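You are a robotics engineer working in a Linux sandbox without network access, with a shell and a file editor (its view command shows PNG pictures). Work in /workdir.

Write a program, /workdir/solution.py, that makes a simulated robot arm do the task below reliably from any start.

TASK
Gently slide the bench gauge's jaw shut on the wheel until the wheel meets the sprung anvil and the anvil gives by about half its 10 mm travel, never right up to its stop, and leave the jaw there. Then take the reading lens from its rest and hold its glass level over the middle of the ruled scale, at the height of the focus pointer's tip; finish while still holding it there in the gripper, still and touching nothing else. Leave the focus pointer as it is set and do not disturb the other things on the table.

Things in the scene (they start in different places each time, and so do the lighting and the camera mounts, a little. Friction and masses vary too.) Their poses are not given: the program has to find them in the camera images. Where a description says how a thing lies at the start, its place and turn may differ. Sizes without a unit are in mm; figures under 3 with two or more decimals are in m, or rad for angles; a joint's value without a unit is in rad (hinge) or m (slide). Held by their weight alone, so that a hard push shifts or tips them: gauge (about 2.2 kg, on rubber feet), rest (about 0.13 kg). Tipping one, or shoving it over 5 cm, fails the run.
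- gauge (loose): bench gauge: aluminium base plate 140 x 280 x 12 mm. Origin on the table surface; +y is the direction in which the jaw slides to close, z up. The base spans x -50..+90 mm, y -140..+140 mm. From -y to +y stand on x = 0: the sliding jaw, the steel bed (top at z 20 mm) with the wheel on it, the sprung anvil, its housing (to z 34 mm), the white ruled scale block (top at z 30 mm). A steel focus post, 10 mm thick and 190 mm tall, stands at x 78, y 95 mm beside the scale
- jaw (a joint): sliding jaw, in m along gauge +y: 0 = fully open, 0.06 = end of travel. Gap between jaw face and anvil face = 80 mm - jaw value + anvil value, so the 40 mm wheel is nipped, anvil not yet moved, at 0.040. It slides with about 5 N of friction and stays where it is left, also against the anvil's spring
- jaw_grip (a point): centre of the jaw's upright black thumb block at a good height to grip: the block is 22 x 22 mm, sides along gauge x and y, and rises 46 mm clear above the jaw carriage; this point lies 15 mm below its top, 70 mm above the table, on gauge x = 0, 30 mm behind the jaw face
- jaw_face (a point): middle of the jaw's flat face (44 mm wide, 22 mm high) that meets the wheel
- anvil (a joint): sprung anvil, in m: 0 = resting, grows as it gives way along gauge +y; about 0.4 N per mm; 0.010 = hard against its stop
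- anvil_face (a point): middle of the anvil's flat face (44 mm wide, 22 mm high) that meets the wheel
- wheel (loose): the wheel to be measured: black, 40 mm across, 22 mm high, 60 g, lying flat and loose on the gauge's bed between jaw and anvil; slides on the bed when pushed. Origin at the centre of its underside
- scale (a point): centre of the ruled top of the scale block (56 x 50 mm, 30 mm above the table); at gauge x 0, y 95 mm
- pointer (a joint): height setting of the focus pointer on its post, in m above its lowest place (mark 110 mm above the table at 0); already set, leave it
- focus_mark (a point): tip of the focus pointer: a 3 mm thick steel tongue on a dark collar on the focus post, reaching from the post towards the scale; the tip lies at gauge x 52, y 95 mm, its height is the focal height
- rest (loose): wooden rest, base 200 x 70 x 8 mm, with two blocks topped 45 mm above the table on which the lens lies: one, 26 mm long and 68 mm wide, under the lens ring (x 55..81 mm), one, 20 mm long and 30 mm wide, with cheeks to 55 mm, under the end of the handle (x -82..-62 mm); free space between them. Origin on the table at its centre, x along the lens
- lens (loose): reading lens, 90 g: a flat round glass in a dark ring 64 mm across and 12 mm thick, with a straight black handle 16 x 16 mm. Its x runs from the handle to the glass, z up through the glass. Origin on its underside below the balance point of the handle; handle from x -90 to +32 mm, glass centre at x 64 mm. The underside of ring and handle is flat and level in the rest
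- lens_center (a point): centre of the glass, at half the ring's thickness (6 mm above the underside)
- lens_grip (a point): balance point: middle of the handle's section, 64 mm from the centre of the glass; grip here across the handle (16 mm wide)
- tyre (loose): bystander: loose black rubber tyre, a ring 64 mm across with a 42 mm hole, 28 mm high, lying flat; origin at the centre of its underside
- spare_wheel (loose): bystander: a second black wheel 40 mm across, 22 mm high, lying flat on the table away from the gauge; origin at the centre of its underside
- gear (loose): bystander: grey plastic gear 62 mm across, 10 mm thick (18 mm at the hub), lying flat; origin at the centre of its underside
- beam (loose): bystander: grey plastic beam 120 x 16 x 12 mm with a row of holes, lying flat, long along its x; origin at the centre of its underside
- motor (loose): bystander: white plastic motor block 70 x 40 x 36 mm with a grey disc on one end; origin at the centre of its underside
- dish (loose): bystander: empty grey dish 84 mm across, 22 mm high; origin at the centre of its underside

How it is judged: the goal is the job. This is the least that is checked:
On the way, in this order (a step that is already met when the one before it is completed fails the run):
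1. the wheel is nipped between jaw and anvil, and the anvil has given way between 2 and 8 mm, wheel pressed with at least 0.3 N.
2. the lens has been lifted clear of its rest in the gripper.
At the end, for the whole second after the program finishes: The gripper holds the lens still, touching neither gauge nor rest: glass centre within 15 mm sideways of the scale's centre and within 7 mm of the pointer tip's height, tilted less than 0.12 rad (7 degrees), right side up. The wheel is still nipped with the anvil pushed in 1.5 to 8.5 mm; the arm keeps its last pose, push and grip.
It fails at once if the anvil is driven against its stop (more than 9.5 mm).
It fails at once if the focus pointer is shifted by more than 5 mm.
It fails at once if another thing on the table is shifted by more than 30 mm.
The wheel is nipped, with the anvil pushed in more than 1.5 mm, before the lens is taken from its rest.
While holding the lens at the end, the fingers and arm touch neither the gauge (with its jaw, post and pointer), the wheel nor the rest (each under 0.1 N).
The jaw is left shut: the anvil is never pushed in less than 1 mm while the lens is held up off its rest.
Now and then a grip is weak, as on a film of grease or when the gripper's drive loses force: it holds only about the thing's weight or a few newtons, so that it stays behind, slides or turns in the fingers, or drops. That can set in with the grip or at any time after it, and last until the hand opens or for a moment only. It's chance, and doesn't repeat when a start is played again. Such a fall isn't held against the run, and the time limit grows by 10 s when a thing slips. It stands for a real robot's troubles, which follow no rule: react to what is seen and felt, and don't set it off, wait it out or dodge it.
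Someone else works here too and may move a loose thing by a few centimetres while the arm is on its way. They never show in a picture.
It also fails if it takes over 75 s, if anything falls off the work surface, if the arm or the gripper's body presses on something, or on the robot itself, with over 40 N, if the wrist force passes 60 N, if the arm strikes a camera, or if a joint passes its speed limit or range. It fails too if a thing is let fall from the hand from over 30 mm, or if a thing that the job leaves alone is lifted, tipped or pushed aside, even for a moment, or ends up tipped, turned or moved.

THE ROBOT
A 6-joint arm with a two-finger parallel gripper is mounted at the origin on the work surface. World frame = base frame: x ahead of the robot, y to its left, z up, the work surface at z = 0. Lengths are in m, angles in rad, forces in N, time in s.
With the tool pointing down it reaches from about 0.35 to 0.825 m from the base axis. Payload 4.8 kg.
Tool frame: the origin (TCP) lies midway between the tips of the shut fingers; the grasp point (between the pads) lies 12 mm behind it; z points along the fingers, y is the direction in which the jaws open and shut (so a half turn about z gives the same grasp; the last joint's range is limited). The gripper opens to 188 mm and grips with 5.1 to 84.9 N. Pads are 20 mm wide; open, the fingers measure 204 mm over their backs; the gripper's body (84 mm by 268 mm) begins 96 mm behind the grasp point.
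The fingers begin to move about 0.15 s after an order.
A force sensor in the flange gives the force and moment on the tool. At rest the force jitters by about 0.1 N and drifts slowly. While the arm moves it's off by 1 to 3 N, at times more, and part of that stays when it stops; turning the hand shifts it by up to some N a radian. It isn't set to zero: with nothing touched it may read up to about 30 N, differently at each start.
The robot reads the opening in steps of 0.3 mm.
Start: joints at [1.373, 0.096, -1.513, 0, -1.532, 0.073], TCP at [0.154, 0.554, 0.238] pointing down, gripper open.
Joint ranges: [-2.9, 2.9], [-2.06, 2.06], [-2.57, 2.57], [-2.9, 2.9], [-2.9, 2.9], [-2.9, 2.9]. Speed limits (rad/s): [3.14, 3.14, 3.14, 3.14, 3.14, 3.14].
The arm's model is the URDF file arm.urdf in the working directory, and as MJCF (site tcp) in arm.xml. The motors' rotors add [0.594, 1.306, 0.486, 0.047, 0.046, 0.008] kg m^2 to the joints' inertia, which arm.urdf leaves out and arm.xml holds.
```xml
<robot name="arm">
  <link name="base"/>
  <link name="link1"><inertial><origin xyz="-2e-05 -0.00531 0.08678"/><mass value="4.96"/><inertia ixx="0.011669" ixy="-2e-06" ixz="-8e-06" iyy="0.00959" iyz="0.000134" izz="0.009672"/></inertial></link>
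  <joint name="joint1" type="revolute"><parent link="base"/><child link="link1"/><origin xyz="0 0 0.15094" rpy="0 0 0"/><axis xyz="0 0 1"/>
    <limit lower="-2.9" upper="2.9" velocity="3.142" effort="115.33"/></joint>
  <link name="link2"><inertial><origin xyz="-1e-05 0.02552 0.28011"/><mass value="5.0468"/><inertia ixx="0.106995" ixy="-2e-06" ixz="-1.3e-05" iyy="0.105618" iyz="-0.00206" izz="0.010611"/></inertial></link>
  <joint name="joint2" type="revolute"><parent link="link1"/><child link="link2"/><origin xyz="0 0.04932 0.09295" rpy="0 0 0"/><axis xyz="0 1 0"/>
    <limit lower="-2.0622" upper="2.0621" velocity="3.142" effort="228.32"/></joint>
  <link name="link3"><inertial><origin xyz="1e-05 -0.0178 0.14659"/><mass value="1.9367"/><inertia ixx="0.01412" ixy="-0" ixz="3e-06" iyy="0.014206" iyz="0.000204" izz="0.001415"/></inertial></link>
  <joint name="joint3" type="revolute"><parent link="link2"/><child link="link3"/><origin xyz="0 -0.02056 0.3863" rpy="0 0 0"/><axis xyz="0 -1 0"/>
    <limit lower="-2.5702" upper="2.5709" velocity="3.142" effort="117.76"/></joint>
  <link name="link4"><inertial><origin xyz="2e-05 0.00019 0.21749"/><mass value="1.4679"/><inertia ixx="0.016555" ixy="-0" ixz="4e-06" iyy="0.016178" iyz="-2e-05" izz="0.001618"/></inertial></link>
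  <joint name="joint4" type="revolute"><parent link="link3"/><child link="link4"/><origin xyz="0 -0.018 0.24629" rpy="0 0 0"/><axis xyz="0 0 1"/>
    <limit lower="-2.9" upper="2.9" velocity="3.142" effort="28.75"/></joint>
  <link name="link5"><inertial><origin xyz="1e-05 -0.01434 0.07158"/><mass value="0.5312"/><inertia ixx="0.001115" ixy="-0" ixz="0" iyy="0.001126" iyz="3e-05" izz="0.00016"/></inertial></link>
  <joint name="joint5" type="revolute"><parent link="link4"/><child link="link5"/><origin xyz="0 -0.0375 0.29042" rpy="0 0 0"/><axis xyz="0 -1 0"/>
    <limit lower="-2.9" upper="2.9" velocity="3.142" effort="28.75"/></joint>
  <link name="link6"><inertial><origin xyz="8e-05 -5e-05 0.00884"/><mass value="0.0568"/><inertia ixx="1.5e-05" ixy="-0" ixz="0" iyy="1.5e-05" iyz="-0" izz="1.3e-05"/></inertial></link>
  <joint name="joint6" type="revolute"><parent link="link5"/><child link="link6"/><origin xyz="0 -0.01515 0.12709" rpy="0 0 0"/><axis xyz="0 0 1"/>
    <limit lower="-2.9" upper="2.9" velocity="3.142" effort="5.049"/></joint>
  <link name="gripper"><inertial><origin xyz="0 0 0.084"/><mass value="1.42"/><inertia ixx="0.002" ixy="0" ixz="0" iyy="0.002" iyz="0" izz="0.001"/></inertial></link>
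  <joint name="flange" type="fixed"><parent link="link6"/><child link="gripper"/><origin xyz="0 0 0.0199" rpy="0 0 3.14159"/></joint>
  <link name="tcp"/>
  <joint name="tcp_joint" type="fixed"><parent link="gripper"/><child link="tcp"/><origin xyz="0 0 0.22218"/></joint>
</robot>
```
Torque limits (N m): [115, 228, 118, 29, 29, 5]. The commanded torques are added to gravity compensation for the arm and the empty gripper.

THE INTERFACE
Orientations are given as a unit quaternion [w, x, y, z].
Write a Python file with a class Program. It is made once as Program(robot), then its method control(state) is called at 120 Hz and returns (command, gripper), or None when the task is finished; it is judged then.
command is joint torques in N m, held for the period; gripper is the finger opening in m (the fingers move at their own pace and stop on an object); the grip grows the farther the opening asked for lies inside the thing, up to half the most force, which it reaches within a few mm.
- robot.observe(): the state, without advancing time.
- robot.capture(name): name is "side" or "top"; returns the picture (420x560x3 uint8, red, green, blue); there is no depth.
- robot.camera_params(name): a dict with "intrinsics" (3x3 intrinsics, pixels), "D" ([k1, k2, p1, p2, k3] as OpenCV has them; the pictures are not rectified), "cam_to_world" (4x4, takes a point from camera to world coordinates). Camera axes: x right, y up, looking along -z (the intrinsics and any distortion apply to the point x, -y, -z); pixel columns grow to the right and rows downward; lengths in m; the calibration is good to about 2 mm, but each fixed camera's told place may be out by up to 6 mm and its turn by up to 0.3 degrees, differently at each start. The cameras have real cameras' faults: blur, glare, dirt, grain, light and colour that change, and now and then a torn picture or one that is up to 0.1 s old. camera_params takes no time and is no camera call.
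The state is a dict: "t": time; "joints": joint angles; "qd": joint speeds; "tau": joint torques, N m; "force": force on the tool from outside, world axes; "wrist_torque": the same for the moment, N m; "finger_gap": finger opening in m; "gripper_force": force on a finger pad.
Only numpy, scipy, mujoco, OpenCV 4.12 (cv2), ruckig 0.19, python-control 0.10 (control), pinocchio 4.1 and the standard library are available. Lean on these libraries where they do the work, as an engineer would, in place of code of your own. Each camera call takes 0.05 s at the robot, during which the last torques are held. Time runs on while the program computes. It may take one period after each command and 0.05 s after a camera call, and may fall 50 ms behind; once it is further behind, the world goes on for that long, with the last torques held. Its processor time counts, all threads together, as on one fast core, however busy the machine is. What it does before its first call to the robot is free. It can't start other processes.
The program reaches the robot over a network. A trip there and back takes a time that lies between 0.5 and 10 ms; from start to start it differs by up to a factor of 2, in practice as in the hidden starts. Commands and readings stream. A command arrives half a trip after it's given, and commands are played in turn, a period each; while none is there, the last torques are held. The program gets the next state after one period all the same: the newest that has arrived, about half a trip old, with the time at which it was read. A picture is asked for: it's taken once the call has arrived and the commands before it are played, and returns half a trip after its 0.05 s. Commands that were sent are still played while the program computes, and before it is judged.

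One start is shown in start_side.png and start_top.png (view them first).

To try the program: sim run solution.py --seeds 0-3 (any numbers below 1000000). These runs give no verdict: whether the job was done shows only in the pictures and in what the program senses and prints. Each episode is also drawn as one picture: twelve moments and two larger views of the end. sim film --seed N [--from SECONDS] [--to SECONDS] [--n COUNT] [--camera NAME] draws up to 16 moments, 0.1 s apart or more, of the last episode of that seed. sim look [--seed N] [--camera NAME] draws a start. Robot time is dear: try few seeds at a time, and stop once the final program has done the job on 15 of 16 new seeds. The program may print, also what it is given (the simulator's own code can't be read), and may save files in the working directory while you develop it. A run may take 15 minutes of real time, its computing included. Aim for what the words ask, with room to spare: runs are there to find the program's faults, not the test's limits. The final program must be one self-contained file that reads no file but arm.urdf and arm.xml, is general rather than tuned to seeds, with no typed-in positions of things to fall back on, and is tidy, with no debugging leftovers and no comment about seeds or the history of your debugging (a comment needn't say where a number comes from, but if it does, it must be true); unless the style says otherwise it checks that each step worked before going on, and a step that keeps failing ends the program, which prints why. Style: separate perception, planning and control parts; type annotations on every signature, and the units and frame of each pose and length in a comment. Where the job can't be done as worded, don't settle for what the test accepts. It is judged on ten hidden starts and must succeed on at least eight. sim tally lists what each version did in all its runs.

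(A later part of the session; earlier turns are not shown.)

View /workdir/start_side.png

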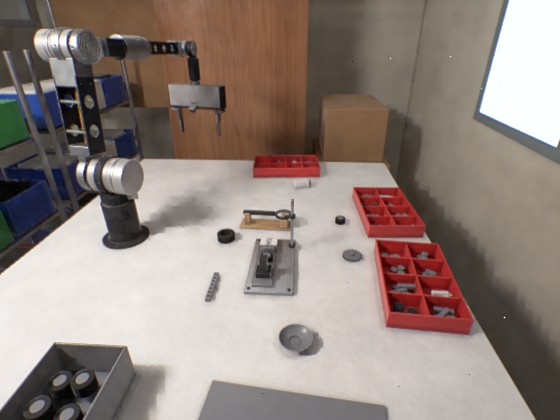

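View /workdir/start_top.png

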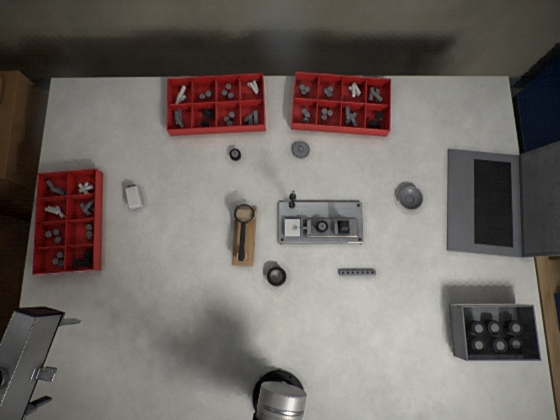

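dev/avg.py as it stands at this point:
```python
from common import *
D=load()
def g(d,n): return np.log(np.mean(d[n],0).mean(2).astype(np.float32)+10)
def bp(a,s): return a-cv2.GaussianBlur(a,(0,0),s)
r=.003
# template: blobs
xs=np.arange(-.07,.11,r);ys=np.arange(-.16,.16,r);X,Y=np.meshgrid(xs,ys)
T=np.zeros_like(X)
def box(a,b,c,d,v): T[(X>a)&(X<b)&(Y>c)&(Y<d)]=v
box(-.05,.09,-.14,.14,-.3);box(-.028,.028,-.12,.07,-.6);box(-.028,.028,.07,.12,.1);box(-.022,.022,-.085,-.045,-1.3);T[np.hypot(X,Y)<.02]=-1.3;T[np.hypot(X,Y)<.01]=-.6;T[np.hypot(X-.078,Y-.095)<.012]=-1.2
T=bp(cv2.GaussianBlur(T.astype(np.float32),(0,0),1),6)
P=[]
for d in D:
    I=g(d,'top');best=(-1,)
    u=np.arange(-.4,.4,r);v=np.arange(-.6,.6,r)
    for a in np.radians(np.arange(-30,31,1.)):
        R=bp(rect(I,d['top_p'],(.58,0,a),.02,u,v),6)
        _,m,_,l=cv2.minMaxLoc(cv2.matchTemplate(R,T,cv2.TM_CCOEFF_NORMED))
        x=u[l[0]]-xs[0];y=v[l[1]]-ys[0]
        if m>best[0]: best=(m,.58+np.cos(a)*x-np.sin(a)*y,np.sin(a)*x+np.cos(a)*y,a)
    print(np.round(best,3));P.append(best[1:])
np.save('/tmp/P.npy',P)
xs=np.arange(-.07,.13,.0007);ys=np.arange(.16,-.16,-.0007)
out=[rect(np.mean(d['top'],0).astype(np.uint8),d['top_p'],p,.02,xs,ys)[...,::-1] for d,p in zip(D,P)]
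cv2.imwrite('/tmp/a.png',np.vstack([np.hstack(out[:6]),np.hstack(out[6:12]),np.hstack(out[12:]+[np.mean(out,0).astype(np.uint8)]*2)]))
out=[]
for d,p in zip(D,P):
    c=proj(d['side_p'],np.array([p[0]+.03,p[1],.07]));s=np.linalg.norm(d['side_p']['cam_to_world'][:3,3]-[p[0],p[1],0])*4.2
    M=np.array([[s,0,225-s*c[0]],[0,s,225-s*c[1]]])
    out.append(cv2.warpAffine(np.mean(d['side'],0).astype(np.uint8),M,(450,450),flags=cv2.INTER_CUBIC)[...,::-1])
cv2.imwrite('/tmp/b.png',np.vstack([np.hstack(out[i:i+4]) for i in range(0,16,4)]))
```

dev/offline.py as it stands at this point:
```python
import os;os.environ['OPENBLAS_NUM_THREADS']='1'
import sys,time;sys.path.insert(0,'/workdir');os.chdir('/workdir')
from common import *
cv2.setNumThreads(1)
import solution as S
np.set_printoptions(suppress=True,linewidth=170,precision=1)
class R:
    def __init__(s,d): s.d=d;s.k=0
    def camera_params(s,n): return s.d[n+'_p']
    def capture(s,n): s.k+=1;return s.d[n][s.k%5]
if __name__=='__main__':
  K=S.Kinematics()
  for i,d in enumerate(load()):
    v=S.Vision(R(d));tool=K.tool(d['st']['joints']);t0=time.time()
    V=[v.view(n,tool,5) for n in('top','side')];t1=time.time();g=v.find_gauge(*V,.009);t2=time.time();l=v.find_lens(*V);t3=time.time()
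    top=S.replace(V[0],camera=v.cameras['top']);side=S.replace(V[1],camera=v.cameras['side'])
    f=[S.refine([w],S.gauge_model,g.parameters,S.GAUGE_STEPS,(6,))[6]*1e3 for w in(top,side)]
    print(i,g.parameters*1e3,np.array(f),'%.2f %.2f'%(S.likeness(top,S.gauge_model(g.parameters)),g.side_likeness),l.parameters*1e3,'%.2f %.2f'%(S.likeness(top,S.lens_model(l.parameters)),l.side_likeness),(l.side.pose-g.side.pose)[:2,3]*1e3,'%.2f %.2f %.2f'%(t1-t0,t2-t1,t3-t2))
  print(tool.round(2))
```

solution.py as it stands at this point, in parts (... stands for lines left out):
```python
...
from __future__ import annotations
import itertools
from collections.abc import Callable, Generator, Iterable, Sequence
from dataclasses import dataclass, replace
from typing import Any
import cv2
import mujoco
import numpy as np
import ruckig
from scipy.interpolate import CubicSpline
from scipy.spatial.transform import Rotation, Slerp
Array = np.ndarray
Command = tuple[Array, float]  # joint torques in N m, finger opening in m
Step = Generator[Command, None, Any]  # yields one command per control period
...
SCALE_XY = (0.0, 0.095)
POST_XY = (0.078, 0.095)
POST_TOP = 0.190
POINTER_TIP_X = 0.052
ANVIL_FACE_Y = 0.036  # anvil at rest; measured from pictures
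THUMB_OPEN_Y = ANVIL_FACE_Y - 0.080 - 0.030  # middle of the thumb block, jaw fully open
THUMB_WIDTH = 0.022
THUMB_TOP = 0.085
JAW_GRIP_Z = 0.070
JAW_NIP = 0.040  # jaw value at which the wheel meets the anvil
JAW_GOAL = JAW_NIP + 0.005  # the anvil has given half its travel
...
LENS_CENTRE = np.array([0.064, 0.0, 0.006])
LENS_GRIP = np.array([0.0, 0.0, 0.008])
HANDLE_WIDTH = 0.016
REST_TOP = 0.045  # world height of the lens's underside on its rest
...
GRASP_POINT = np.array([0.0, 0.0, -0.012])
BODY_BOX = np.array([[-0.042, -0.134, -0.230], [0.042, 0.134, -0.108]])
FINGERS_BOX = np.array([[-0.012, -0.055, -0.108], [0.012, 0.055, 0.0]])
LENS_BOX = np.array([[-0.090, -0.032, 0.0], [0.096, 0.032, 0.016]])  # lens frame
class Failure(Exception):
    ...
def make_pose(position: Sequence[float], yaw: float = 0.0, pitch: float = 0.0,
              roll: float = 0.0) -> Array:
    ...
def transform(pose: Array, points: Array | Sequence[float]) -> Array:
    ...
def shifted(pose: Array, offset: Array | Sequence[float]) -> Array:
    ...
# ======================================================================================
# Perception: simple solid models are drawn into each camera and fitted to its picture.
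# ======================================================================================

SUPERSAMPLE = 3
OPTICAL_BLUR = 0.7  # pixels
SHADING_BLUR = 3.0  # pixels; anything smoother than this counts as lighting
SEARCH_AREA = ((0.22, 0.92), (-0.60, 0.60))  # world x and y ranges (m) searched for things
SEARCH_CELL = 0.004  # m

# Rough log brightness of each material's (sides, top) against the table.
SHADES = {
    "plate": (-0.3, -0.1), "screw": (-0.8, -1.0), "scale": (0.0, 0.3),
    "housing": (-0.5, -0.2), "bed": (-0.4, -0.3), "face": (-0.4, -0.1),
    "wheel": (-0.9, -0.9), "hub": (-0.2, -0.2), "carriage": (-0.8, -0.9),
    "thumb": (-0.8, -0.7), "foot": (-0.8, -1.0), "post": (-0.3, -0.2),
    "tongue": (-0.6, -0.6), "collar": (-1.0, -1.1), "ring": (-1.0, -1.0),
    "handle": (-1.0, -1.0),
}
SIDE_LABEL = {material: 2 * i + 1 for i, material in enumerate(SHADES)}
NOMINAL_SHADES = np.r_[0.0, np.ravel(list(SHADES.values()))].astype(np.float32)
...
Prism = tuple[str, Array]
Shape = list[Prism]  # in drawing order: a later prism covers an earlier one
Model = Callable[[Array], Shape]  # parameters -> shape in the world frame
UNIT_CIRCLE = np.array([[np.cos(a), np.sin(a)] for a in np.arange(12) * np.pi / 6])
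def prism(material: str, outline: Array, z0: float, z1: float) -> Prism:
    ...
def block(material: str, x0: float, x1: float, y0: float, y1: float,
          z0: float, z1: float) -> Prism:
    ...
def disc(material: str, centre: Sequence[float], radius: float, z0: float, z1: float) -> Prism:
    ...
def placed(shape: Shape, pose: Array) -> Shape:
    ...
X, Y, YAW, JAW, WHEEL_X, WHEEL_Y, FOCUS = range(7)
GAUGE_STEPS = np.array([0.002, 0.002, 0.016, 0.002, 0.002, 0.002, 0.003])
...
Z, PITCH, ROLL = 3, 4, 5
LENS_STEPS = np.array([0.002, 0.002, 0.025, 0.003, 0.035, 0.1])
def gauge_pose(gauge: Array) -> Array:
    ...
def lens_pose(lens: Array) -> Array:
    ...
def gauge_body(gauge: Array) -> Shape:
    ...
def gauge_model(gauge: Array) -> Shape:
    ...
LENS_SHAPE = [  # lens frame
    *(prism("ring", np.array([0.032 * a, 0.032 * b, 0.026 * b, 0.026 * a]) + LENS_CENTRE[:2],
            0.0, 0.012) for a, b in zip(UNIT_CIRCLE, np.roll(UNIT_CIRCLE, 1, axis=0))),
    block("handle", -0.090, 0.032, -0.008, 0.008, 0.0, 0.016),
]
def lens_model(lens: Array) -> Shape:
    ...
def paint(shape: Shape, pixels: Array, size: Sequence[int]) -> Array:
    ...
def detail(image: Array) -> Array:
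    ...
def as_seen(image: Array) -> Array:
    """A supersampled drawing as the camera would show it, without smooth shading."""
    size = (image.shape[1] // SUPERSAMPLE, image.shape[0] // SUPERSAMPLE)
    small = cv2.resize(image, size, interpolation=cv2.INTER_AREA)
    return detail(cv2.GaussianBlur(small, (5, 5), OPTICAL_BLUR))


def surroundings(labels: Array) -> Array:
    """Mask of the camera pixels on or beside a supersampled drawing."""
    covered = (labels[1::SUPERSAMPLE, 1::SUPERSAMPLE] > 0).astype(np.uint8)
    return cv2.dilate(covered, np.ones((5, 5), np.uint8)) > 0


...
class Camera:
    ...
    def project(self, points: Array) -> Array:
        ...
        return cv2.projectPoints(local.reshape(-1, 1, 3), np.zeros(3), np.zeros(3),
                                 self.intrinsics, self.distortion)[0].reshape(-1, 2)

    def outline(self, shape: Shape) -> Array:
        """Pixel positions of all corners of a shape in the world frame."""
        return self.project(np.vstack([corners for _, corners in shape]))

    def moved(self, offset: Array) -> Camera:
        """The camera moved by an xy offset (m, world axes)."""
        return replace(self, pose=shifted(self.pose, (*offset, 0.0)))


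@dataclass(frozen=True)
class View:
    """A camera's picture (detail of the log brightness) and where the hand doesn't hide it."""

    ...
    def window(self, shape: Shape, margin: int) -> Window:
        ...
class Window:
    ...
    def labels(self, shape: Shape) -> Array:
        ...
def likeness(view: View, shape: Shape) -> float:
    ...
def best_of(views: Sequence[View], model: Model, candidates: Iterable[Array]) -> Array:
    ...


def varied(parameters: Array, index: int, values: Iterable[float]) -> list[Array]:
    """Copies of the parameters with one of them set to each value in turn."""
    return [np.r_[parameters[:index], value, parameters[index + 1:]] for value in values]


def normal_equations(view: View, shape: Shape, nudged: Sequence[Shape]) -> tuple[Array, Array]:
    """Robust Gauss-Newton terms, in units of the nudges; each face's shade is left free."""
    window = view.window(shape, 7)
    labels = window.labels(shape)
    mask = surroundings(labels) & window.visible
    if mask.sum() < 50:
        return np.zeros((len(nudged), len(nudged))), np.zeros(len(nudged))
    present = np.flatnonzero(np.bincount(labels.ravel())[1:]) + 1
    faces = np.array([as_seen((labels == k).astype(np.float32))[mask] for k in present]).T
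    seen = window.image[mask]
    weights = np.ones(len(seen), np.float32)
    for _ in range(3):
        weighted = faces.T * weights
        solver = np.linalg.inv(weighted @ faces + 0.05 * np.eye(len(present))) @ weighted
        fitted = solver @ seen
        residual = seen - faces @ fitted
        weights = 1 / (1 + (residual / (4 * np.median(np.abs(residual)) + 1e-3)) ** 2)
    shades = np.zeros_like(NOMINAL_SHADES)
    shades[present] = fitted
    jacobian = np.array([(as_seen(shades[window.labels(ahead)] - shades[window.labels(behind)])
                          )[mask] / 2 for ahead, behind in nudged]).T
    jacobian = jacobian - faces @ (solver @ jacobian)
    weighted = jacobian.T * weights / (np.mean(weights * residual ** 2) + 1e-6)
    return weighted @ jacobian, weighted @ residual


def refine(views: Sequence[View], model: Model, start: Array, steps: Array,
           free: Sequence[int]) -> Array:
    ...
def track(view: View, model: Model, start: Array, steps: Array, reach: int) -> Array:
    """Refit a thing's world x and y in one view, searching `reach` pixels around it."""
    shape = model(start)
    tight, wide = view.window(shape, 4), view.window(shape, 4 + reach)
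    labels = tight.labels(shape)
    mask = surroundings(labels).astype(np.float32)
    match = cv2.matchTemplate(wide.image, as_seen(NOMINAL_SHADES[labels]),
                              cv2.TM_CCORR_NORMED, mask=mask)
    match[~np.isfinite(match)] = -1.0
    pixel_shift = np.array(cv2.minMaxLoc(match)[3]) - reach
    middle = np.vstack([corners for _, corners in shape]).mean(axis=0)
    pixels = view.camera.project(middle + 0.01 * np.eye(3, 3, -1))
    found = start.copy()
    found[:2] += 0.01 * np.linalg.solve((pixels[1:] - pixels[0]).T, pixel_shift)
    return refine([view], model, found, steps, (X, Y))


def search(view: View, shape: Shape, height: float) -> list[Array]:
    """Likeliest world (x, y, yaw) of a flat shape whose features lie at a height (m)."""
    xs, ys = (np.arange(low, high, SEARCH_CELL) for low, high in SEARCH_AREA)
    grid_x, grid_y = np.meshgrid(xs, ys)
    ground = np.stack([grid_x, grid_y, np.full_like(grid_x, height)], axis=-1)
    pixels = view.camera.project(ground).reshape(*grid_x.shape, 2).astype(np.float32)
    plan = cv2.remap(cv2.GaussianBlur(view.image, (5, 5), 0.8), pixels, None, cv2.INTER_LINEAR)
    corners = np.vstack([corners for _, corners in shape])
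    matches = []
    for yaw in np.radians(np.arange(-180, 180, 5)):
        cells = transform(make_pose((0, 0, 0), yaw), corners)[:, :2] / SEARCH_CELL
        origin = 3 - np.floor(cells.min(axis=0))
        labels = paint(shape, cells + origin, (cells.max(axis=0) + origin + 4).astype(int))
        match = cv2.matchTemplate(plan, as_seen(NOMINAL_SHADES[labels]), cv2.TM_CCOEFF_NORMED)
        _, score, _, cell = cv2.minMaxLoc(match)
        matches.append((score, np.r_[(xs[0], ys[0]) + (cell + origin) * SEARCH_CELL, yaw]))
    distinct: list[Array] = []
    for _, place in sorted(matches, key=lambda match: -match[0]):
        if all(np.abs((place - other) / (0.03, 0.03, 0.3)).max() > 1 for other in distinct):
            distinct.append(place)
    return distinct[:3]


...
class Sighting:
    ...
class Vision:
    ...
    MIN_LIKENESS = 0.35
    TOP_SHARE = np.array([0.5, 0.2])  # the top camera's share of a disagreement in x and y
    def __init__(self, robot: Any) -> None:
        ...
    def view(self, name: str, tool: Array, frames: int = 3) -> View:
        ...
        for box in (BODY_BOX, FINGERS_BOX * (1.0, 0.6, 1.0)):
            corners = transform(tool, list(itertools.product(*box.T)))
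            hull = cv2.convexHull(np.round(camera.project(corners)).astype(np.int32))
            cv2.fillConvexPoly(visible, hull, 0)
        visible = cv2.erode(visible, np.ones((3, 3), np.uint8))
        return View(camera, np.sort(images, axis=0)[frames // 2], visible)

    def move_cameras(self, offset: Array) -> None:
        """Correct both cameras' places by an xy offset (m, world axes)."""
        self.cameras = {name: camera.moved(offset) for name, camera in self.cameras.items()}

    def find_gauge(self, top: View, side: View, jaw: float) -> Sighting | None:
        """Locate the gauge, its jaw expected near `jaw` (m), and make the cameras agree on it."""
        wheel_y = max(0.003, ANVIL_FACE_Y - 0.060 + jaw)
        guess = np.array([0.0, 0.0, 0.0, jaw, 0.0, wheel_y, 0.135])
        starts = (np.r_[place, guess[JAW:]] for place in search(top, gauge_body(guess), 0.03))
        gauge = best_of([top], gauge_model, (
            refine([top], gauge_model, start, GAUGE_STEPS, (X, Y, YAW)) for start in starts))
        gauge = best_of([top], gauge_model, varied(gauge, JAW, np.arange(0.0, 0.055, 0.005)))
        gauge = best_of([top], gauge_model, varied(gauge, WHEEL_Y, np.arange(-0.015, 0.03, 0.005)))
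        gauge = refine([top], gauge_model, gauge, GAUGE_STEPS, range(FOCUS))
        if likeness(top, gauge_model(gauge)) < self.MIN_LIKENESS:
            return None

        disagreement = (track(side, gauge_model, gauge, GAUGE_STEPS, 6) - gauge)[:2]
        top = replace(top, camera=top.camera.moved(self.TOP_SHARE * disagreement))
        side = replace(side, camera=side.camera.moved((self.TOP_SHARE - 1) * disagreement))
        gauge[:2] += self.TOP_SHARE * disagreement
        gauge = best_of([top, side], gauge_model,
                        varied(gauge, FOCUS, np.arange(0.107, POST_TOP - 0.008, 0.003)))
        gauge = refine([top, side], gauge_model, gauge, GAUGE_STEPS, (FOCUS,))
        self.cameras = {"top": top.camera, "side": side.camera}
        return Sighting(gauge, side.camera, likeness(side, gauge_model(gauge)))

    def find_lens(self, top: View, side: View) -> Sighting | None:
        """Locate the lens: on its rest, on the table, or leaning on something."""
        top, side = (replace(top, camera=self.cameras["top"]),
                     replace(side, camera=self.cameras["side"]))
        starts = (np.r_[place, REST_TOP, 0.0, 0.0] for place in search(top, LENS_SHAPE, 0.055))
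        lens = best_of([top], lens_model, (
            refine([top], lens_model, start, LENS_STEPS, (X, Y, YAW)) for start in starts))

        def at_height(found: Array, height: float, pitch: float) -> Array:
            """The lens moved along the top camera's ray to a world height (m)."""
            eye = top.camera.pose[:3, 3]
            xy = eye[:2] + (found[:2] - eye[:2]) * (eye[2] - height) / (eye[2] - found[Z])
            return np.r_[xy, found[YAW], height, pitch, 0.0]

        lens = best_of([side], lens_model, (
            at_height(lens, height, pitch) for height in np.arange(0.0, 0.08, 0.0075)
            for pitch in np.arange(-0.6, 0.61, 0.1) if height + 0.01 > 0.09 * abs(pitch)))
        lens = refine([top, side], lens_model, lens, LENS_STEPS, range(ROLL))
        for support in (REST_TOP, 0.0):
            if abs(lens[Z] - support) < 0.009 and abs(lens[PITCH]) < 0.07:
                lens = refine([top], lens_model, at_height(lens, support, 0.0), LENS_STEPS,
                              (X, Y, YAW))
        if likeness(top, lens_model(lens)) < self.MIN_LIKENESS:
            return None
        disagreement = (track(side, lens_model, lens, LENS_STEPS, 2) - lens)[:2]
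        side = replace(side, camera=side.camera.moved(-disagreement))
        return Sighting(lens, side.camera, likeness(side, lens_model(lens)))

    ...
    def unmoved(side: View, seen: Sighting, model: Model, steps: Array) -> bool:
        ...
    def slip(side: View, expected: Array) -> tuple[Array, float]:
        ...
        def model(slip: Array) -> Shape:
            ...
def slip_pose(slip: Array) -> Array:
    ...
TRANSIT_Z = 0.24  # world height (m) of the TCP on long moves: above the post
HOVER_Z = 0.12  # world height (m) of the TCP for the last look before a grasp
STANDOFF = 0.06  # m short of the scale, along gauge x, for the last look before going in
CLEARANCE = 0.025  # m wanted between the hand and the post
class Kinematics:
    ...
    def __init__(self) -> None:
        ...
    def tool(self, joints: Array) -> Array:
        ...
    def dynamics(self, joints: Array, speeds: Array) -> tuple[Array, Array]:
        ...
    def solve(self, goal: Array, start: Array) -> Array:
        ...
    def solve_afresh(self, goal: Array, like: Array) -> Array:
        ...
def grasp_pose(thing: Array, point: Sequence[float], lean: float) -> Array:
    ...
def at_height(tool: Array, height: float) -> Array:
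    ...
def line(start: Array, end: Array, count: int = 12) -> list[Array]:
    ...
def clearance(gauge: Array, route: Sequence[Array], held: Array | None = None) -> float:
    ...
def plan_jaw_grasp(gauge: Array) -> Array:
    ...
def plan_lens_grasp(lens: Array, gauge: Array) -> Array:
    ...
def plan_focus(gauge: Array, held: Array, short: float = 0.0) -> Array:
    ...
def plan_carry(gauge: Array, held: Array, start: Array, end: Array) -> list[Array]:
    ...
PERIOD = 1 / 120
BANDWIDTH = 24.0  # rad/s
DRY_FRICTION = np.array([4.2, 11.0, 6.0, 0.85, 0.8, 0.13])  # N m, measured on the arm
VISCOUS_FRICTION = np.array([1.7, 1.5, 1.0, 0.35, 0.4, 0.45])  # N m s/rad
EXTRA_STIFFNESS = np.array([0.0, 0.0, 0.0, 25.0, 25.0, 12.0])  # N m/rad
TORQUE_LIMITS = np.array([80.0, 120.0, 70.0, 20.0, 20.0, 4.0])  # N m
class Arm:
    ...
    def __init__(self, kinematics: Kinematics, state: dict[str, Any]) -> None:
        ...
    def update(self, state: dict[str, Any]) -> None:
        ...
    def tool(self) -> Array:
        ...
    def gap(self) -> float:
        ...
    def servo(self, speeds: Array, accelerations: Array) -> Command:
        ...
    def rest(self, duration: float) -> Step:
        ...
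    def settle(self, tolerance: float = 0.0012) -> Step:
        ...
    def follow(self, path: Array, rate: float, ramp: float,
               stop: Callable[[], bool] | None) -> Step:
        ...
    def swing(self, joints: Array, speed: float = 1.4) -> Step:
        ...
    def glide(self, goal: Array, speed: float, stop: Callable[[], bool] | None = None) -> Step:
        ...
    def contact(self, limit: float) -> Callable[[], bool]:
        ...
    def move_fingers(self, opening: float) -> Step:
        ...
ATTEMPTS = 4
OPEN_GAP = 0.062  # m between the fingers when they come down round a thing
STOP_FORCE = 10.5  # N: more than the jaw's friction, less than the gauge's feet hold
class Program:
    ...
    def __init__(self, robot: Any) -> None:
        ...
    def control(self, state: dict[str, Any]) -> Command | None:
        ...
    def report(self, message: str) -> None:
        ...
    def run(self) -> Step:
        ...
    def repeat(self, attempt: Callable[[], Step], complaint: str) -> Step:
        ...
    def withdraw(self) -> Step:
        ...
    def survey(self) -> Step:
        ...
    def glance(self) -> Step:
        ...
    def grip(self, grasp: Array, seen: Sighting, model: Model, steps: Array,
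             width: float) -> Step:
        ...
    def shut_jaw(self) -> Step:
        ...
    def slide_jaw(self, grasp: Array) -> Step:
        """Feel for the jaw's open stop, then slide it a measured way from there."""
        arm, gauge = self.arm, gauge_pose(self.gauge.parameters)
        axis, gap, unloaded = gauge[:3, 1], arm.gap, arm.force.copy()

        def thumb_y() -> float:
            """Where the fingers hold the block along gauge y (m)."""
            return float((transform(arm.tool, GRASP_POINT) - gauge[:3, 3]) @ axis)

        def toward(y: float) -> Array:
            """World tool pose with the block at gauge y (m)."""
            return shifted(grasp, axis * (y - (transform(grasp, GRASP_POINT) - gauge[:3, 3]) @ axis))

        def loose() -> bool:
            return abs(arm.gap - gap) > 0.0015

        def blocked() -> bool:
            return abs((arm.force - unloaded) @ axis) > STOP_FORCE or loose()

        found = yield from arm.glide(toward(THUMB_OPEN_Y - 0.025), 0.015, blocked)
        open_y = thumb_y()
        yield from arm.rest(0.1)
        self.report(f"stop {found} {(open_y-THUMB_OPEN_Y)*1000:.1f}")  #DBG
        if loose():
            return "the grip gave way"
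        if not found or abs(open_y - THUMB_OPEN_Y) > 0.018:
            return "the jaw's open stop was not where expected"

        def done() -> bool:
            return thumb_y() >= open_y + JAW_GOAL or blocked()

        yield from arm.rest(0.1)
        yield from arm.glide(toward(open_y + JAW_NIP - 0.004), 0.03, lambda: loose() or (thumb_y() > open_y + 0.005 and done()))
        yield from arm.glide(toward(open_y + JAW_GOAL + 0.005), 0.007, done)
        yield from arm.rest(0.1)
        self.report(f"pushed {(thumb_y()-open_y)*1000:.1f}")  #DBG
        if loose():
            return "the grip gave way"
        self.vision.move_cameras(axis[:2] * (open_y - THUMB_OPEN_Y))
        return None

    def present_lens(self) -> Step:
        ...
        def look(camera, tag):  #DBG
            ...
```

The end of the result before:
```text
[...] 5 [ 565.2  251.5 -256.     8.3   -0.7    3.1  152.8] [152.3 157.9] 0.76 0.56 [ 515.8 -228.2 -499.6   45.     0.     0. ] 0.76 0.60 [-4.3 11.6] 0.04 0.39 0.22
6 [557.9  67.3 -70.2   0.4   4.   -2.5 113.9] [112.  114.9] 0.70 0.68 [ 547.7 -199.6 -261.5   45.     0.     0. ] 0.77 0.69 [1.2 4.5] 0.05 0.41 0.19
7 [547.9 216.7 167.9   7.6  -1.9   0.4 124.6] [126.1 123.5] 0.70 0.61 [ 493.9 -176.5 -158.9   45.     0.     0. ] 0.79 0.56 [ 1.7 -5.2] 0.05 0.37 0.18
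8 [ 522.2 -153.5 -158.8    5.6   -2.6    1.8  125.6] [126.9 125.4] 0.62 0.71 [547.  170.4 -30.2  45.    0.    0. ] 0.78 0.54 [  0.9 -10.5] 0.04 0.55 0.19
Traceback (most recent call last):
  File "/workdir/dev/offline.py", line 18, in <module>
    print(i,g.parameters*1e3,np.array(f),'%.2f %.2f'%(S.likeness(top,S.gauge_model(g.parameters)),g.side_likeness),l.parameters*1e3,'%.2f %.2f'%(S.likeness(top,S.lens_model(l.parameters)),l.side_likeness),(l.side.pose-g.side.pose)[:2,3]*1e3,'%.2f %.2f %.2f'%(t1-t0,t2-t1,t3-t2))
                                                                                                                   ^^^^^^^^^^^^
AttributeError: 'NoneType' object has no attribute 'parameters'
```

```bash
cd /workdir/dev; cat > ov.py <<'E'
from offline import *
def tile(view,shape,raw=None,n=400):
    w=view.window(shape,10);L=w.labels(shape);k=n/max(w.size)
    im=np.clip(150+w.image*200,0,255).astype(np.uint8)
    im=cv2.cvtColor(cv2.resize(im,None,fx=k,fy=k,interpolation=cv2.INTER_CUBIC),8)
    L=cv2.resize(L,im.shape[1::-1],interpolation=0);e=cv2.morphologyEx(L,cv2.MORPH_GRADIENT,np.ones((2,2)))>0
    im[e]=im[e]*.5+(0,0,127);t=np.zeros((n,n,3),np.uint8);t[:im.shape[0],:im.shape[1]]=im[:n,:n];return t
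if __name__=='__main__':
  K=S.Kinematics();D=load();rows=[];S.Vision.MIN_LIKENESS=0
  for i in map(int,sys.argv[1:]):
    d=D[i];v=S.Vision(R(d));tool=K.tool(d['st']['joints'])
    V=[v.view(n,tool,5) for n in('top','side')];g=v.find_gauge(*V,.009);l=v.find_lens(*V)
    V=[S.replace(w,camera=v.cameras[n]) for w,n in zip(V,('top','side'))]
    print(i,g.parameters*1e3,l.parameters*1e3,S.likeness(V[0],S.lens_model(l.parameters)))
    rows.append(np.hstack([tile(w,s) for s in(S.gauge_model(g.parameters),S.lens_model(l.parameters)) for w in V]))
  cv2.imwrite('/tmp/a.png',np.vstack(rows))
E
python ov.py 0 1 5 9
```

View /tmp/a.png

```text
0 [ 474.2  146.9 -295.2   15.2   -5.7    9.6  150.4] [ 577.8 -101.5   97.8   34.2  -11.4    0. ] 0.7783989310264587
1 [ 601.3 -123.4  270.3   -1.5   -0.5    3.3  142.9] [ 639.5  148.9 -560.    45.     0.     0. ] 0.756545901298523
5 [ 565.2  251.5 -256.     8.3   -0.7    3.1  152.8] [ 515.8 -228.2 -499.6   45.     0.     0. ] 0.7605710029602051
9 [ 528.6 -251.6  163.4    5.1   -5.5   -2.1  134.6] [  307.    195.  -2053.9     0.      0.      0. ] 0.0
```

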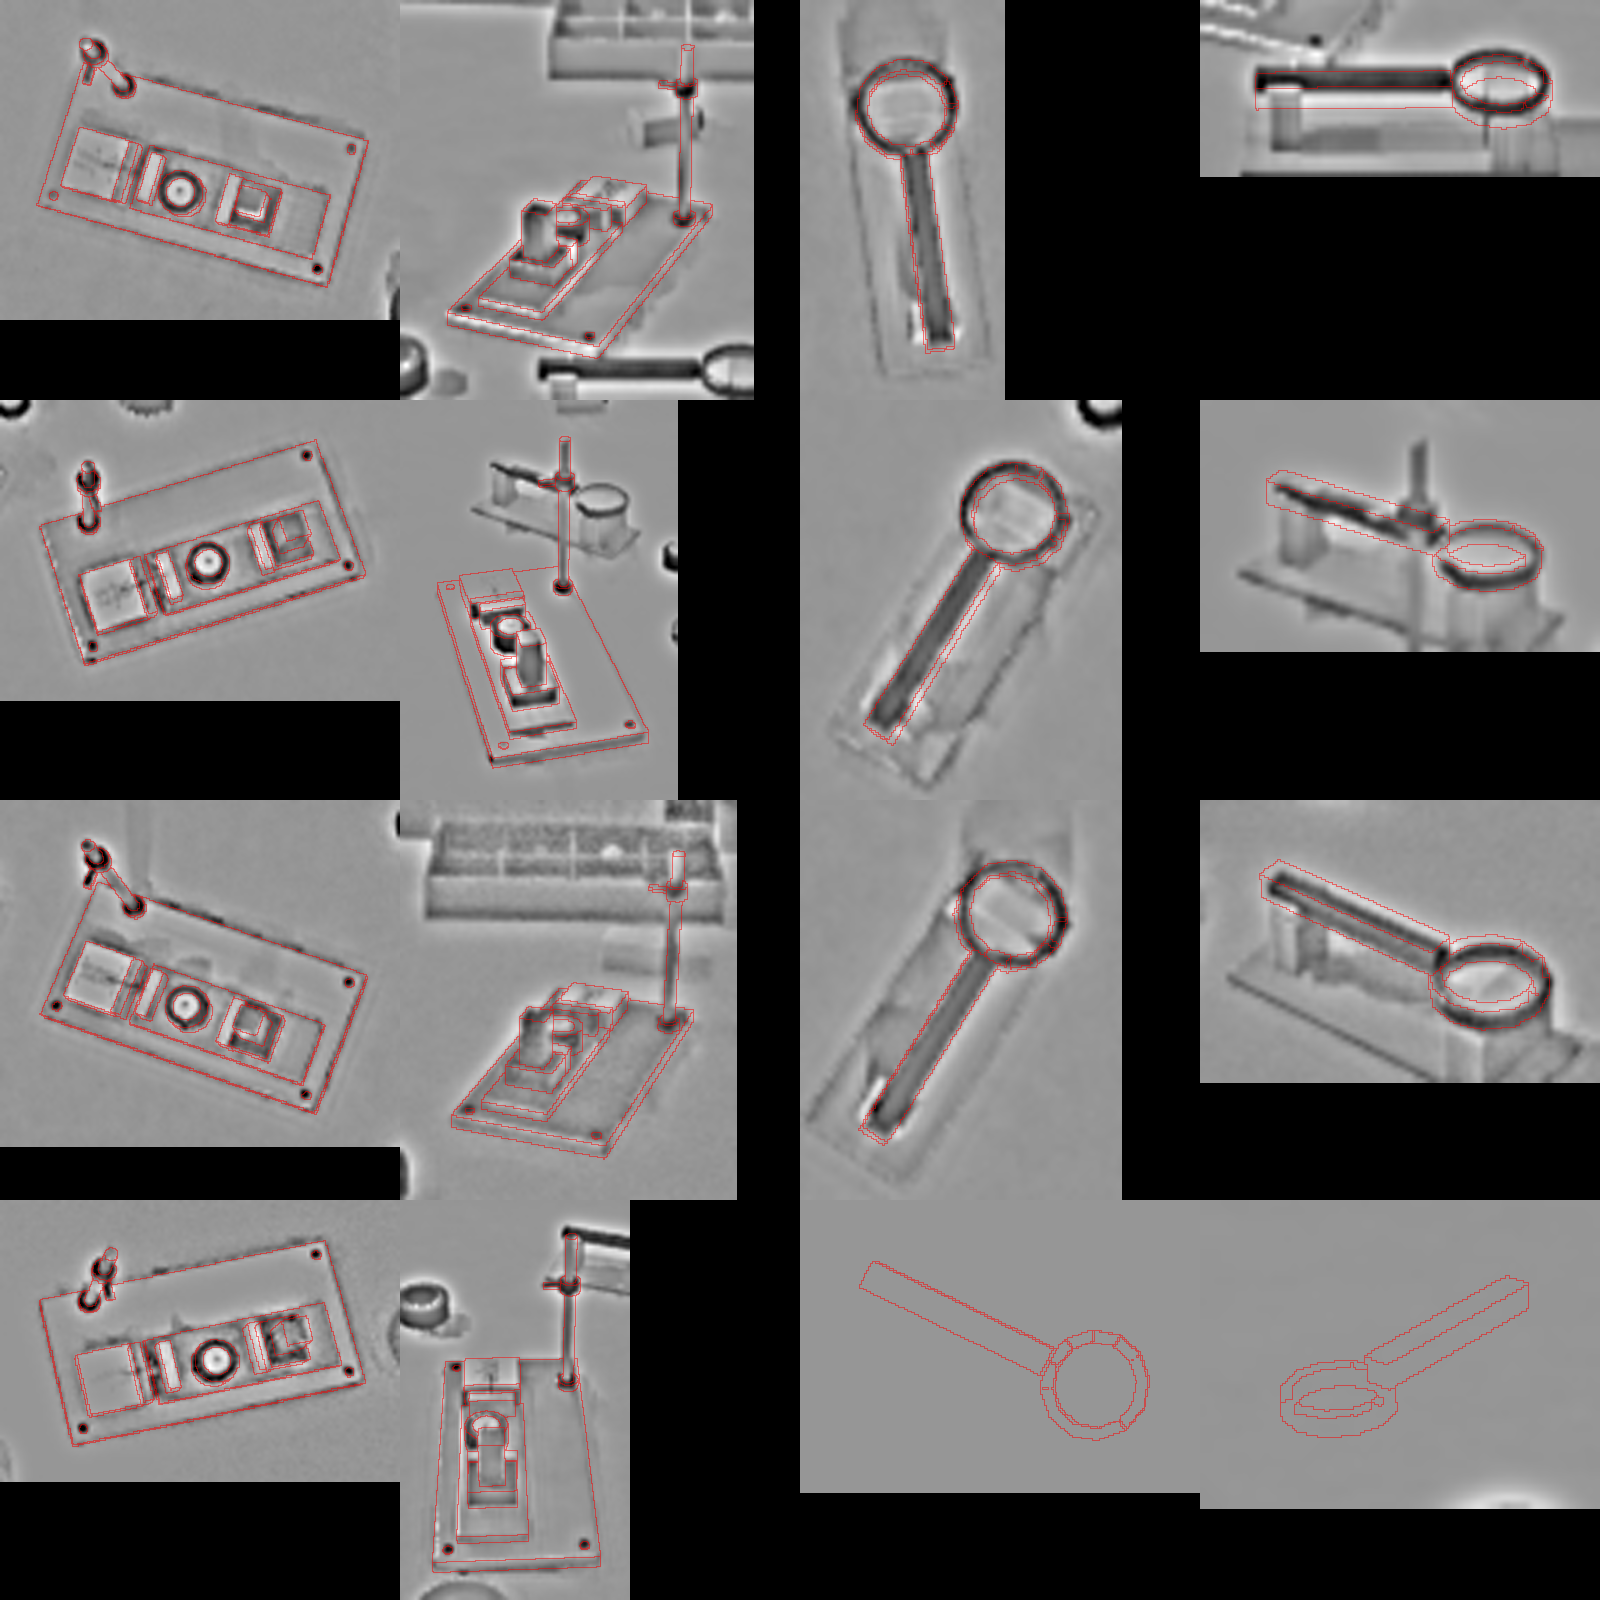

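```bash
cd /workdir; cat > /tmp/ed.py <<'E'
import re
def edit(pairs,f='/workdir/solution.py'):
    s=open(f).read()
    for a,b in pairs:
        assert s.count(a)==1,(s.count(a),a)
        s=s.replace(a,b)
    open(f,'w').write(s)
E
cat > /tmp/e1.py <<'E'
from ed import edit
edit([
('''    def moved(self, offset: Array) -> Camera:
        """The camera moved by an xy offset (m, world axes)."""
        return replace(self, pose=shifted(self.pose, (*offset, 0.0)))
''','''    def corrected(self, apparent: Array, true: Array) -> Camera:
        """The camera turned so that what it saw at one world xy (m) lies at the other."""
        rays = np.array([[*apparent[:2], 0.04], [*true[:2], 0.04]]) - self.pose[:3, 3]
        pose = self.pose.copy()
        pose[:3, :3] = Rotation.align_vectors(rays[1], rays[0])[0].as_matrix() @ pose[:3, :3]
        return replace(self, pose=pose)
'''),
('''def normal_equations(view: View, shape: Shape, nudged: Sequence[Shape]) -> tuple[Array, Array]:
    """Robust Gauss-Newton terms, in units of the nudges; each face's shade is left free."""''',
'''def normal_equations(view: View, shape: Shape,
                     nudged: Sequence[tuple[Shape, Shape]]) -> tuple[Array, Array]:
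    """Robust Gauss-Newton terms, in units of the nudges.

    The faces' shades are fitted too, and drawn softly towards a multiple of the nominal ones.
    """'''),
('''    weights = np.ones(len(seen), np.float32)
''','''    weights = np.ones(len(seen), np.float32)
    pull = SHADE_PULL * (faces ** 2).sum(axis=0) + 0.02
    nominal = NOMINAL_SHADES[present]
    prior = np.diag(pull) - np.outer(pull * nominal, pull * nominal) / (pull @ nominal ** 2 + 0.01)
'''),
("weighted @ faces + 0.05 * np.eye(len(present)))","weighted @ faces + prior)"),
("SEARCH_AREA = (","SHADE_PULL = 0.5  # weight of a face's nominal shade against the evidence of its pixels\nGRAIN = 0.02  # log brightness; added before matching, so that blank areas match nothing\nSEARCH_AREA = ("),
("    corners = np.vstack([corners for _, corners in shape])\n    matches","    plan = grainy(plan)\n    corners = np.vstack([corners for _, corners in shape])\n    matches"),
("cv2.matchTemplate(wide.image,","cv2.matchTemplate(grainy(wide.image),"),
("    match[~np.isfinite(match)] = -1.0\n",""),
('''def surroundings(''','''def grainy(image: Array) -> Array:
    """The image with a faint chequer added, which gives every patch some contrast."""
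    return image + np.float32(GRAIN * (np.indices(image.shape).sum(axis=0) % 2 * 2 - 1))


def surroundings('''),
('''    def move_cameras(self, offset: Array) -> None:
        """Correct both cameras' places by an xy offset (m, world axes)."""
        self.cameras = {name: camera.moved(offset) for name, camera in self.cameras.items()}
''','''    def correct(self, apparent: Array, true: Array) -> None:
        """Correct both cameras: what they showed at one world xy (m) was felt at the other."""
        self.cameras = {name: camera.corrected(apparent, true)
                        for name, camera in self.cameras.items()}
'''),
('''        disagreement = (track(side, gauge_model, gauge, GAUGE_STEPS, 6) - gauge)[:2]
        top = replace(top, camera=top.camera.moved(self.TOP_SHARE * disagreement))
        side = replace(side, camera=side.camera.moved((self.TOP_SHARE - 1) * disagreement))
        gauge[:2] += self.TOP_SHARE * disagreement
''','''        in_top, in_side = gauge[:2].copy(), track(side, gauge_model, gauge, GAUGE_STEPS, 6)[:2]
        gauge[:2] += self.TOP_SHARE * (in_side - in_top)
        top = replace(top, camera=top.camera.corrected(in_top, gauge))
        side = replace(side, camera=side.camera.corrected(in_side, gauge))
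'''),
('''        disagreement = (track(side, lens_model, lens, LENS_STEPS, 2) - lens)[:2]
        side = replace(side, camera=side.camera.moved(-disagreement))
''','''        in_side = track(side, lens_model, lens, LENS_STEPS, 2)
        side = replace(side, camera=side.camera.corrected(in_side, lens))
'''),
("self.vision.move_cameras(axis[:2] * (open_y - THUMB_OPEN_Y))","self.vision.correct(gauge[:3, 3], gauge[:3, 3] + axis * (open_y - THUMB_OPEN_Y))"),
])
E
PYTHONPATH=/tmp python /tmp/e1.py; cd dev; sed -i 's/(l.side.pose-g.side.pose)\[:2,3\]\*1e3/(l.side.project(S.lens_pose(l.parameters)[None,:3,3])-g.side.project(S.lens_pose(l.parameters)[None,:3,3]))[0]/' offline.py; python offline.py; python ov.py 0 1 5 9 >/dev/null
```

View /tmp/a.png

```text
0 [ 474.2  146.4 -294.5   15.3   -5.7    9.8  152.2] [153.7 151.8] 0.67 0.50 [ 576.2 -101.1   94.2   45.     0.     0. ] 0.79 0.56 [-0.  -0.2] 0.05 0.49 0.18
1 [ 601.4 -123.6  269.7   -1.    -0.4    3.4  143. ] [150.4 142.5] 0.77 0.57 [ 639.4  149.2 -560.7   45.     0.     0. ] 0.76 0.52 [ 1.2 -1.1] 0.04 0.37 0.20
2 [ 489.1  107.3 -236.3   10.2   -5.6    3.6  139.2] [138.8 139.2] 0.74 0.65 [ 605.7 -274.8 -897.7   45.     0.     0. ] 0.82 0.65 [0.6 1. ] 0.04 0.39 0.20
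3 [ 542.8 -287.5   51.6   -0.7    0.1    4.6  128.3] [127.1 128.4] 0.56 0.73 [ 499.6  266.3 -305.3   45.     0.     0. ] 0.76 0.64 [0.1 0.5] 0.04 0.36 0.20
4 [ 510.2  -91.9 -130.9   15.8   -4.1    4.   141.7] [143.4 141.3] 0.78 0.68 [ 579.2  142.4 -406.6   45.     0.     0. ] 0.76 0.61 [ 0.5 -1.3] 0.04 0.36 0.20
5 [ 564.9  251.  -253.9    8.6   -0.8    3.4  154.7] [153.4 158.1] 0.76 0.57 [ 515.6 -228.5 -499.7   45.     0.     0. ] 0.76 0.74 [1.1 1.2] 0.04 0.34 0.19
6 [557.8  67.3 -69.2   0.5   4.1  -2.3 114.2] [115.4 114. ] 0.70 0.69 [ 547.8 -200.  -260.9   45.     0.     0. ] 0.79 0.72 [-0.3  0.5] 0.04 0.39 0.17
7 [548.5 216.4 174.6   8.   -2.8   0.7 125. ] [127.2 124.2] 0.72 0.64 [ 493.7 -176.8 -159.4   45.     0.     0. ] 0.79 0.63 [-0.2 -0.6] 0.04 0.36 0.20
8 [ 522.4 -153.6 -157.3    5.4   -3.     1.7  125. ] [126.6 125. ] 0.63 0.71 [547.3 170.5 -31.5  45.    0.    0. ] 0.80 0.57 [-0.1 -0.9] 0.04 0.39 0.21
9 [ 528.8 -251.9  163.3    5.4   -5.6   -2.   136.4] [137.5 136.2] 0.70 0.69 [ 647.5   82.4 -195.2   45.     0.     0. ] 0.75 0.56 [0.1 0.7] 0.04 0.53 0.23
10 [ 504.   118.9 -211.8   15.1   -2.4    5.3  151.9] [147.3 153.2] 0.71 0.66 [ 589.8 -221.1  114.5   45.     0.     0. ] 0.81 0.65 [ 0.4 -0.6] 0.04 0.33 0.19
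11 [ 437.7   82.8 -276.5    9.8   -0.     7.1  131.7] [128.  132.1] 0.65 0.69 [ 567.5 -218.3 -535.2   45.     0.     0. ] 0.81 0.68 [0.4 1.1] 0.04 0.35 0.23
12 [ 489.1 -163.1 -139.1   15.3    4.5   -2.1  125.9] [126.7 125.7] 0.70 0.72 [ 510.3  229.5 -421.4   45.     0.     0. ] 0.79 0.63 [ 0.6 -1.1] 0.04 0.35 0.24
13 [ 457.1 -109.4 -193.5   13.7    0.4   -1.1  111. ] [111.6 111.2] 0.70 0.65 [ 539.4  263.1 -183.2   45.     0.     0. ] 0.76 0.59 [-0.1 -1.2] 0.04 0.42 0.20
14 [ 512.1 -292.5  218.8    8.3   -5.4    8.7  147.8] [141.5 147.9] 0.75 0.76 [543.4 182.3 270.2  45.    0.    0. ] 0.79 0.63 [ 0.6 -1.2] 0.04 0.38 0.20
15 [ 509.4  154.4 -263.    16.6    3.7    5.8  149.6] [150.3 149.2] 0.68 0.68 [ 472.7 -166.  -467.1   38.1  -87.3    0. ] 0.81 0.56 [ 0. -0.] 0.04 0.42 0.14
[[ 0.3  1.  -0.   0.1]
 [ 1.  -0.3 -0.   0.6]
 [-0.  -0.  -1.   0.2]
 [ 0.   0.   0.   1. ]]
```

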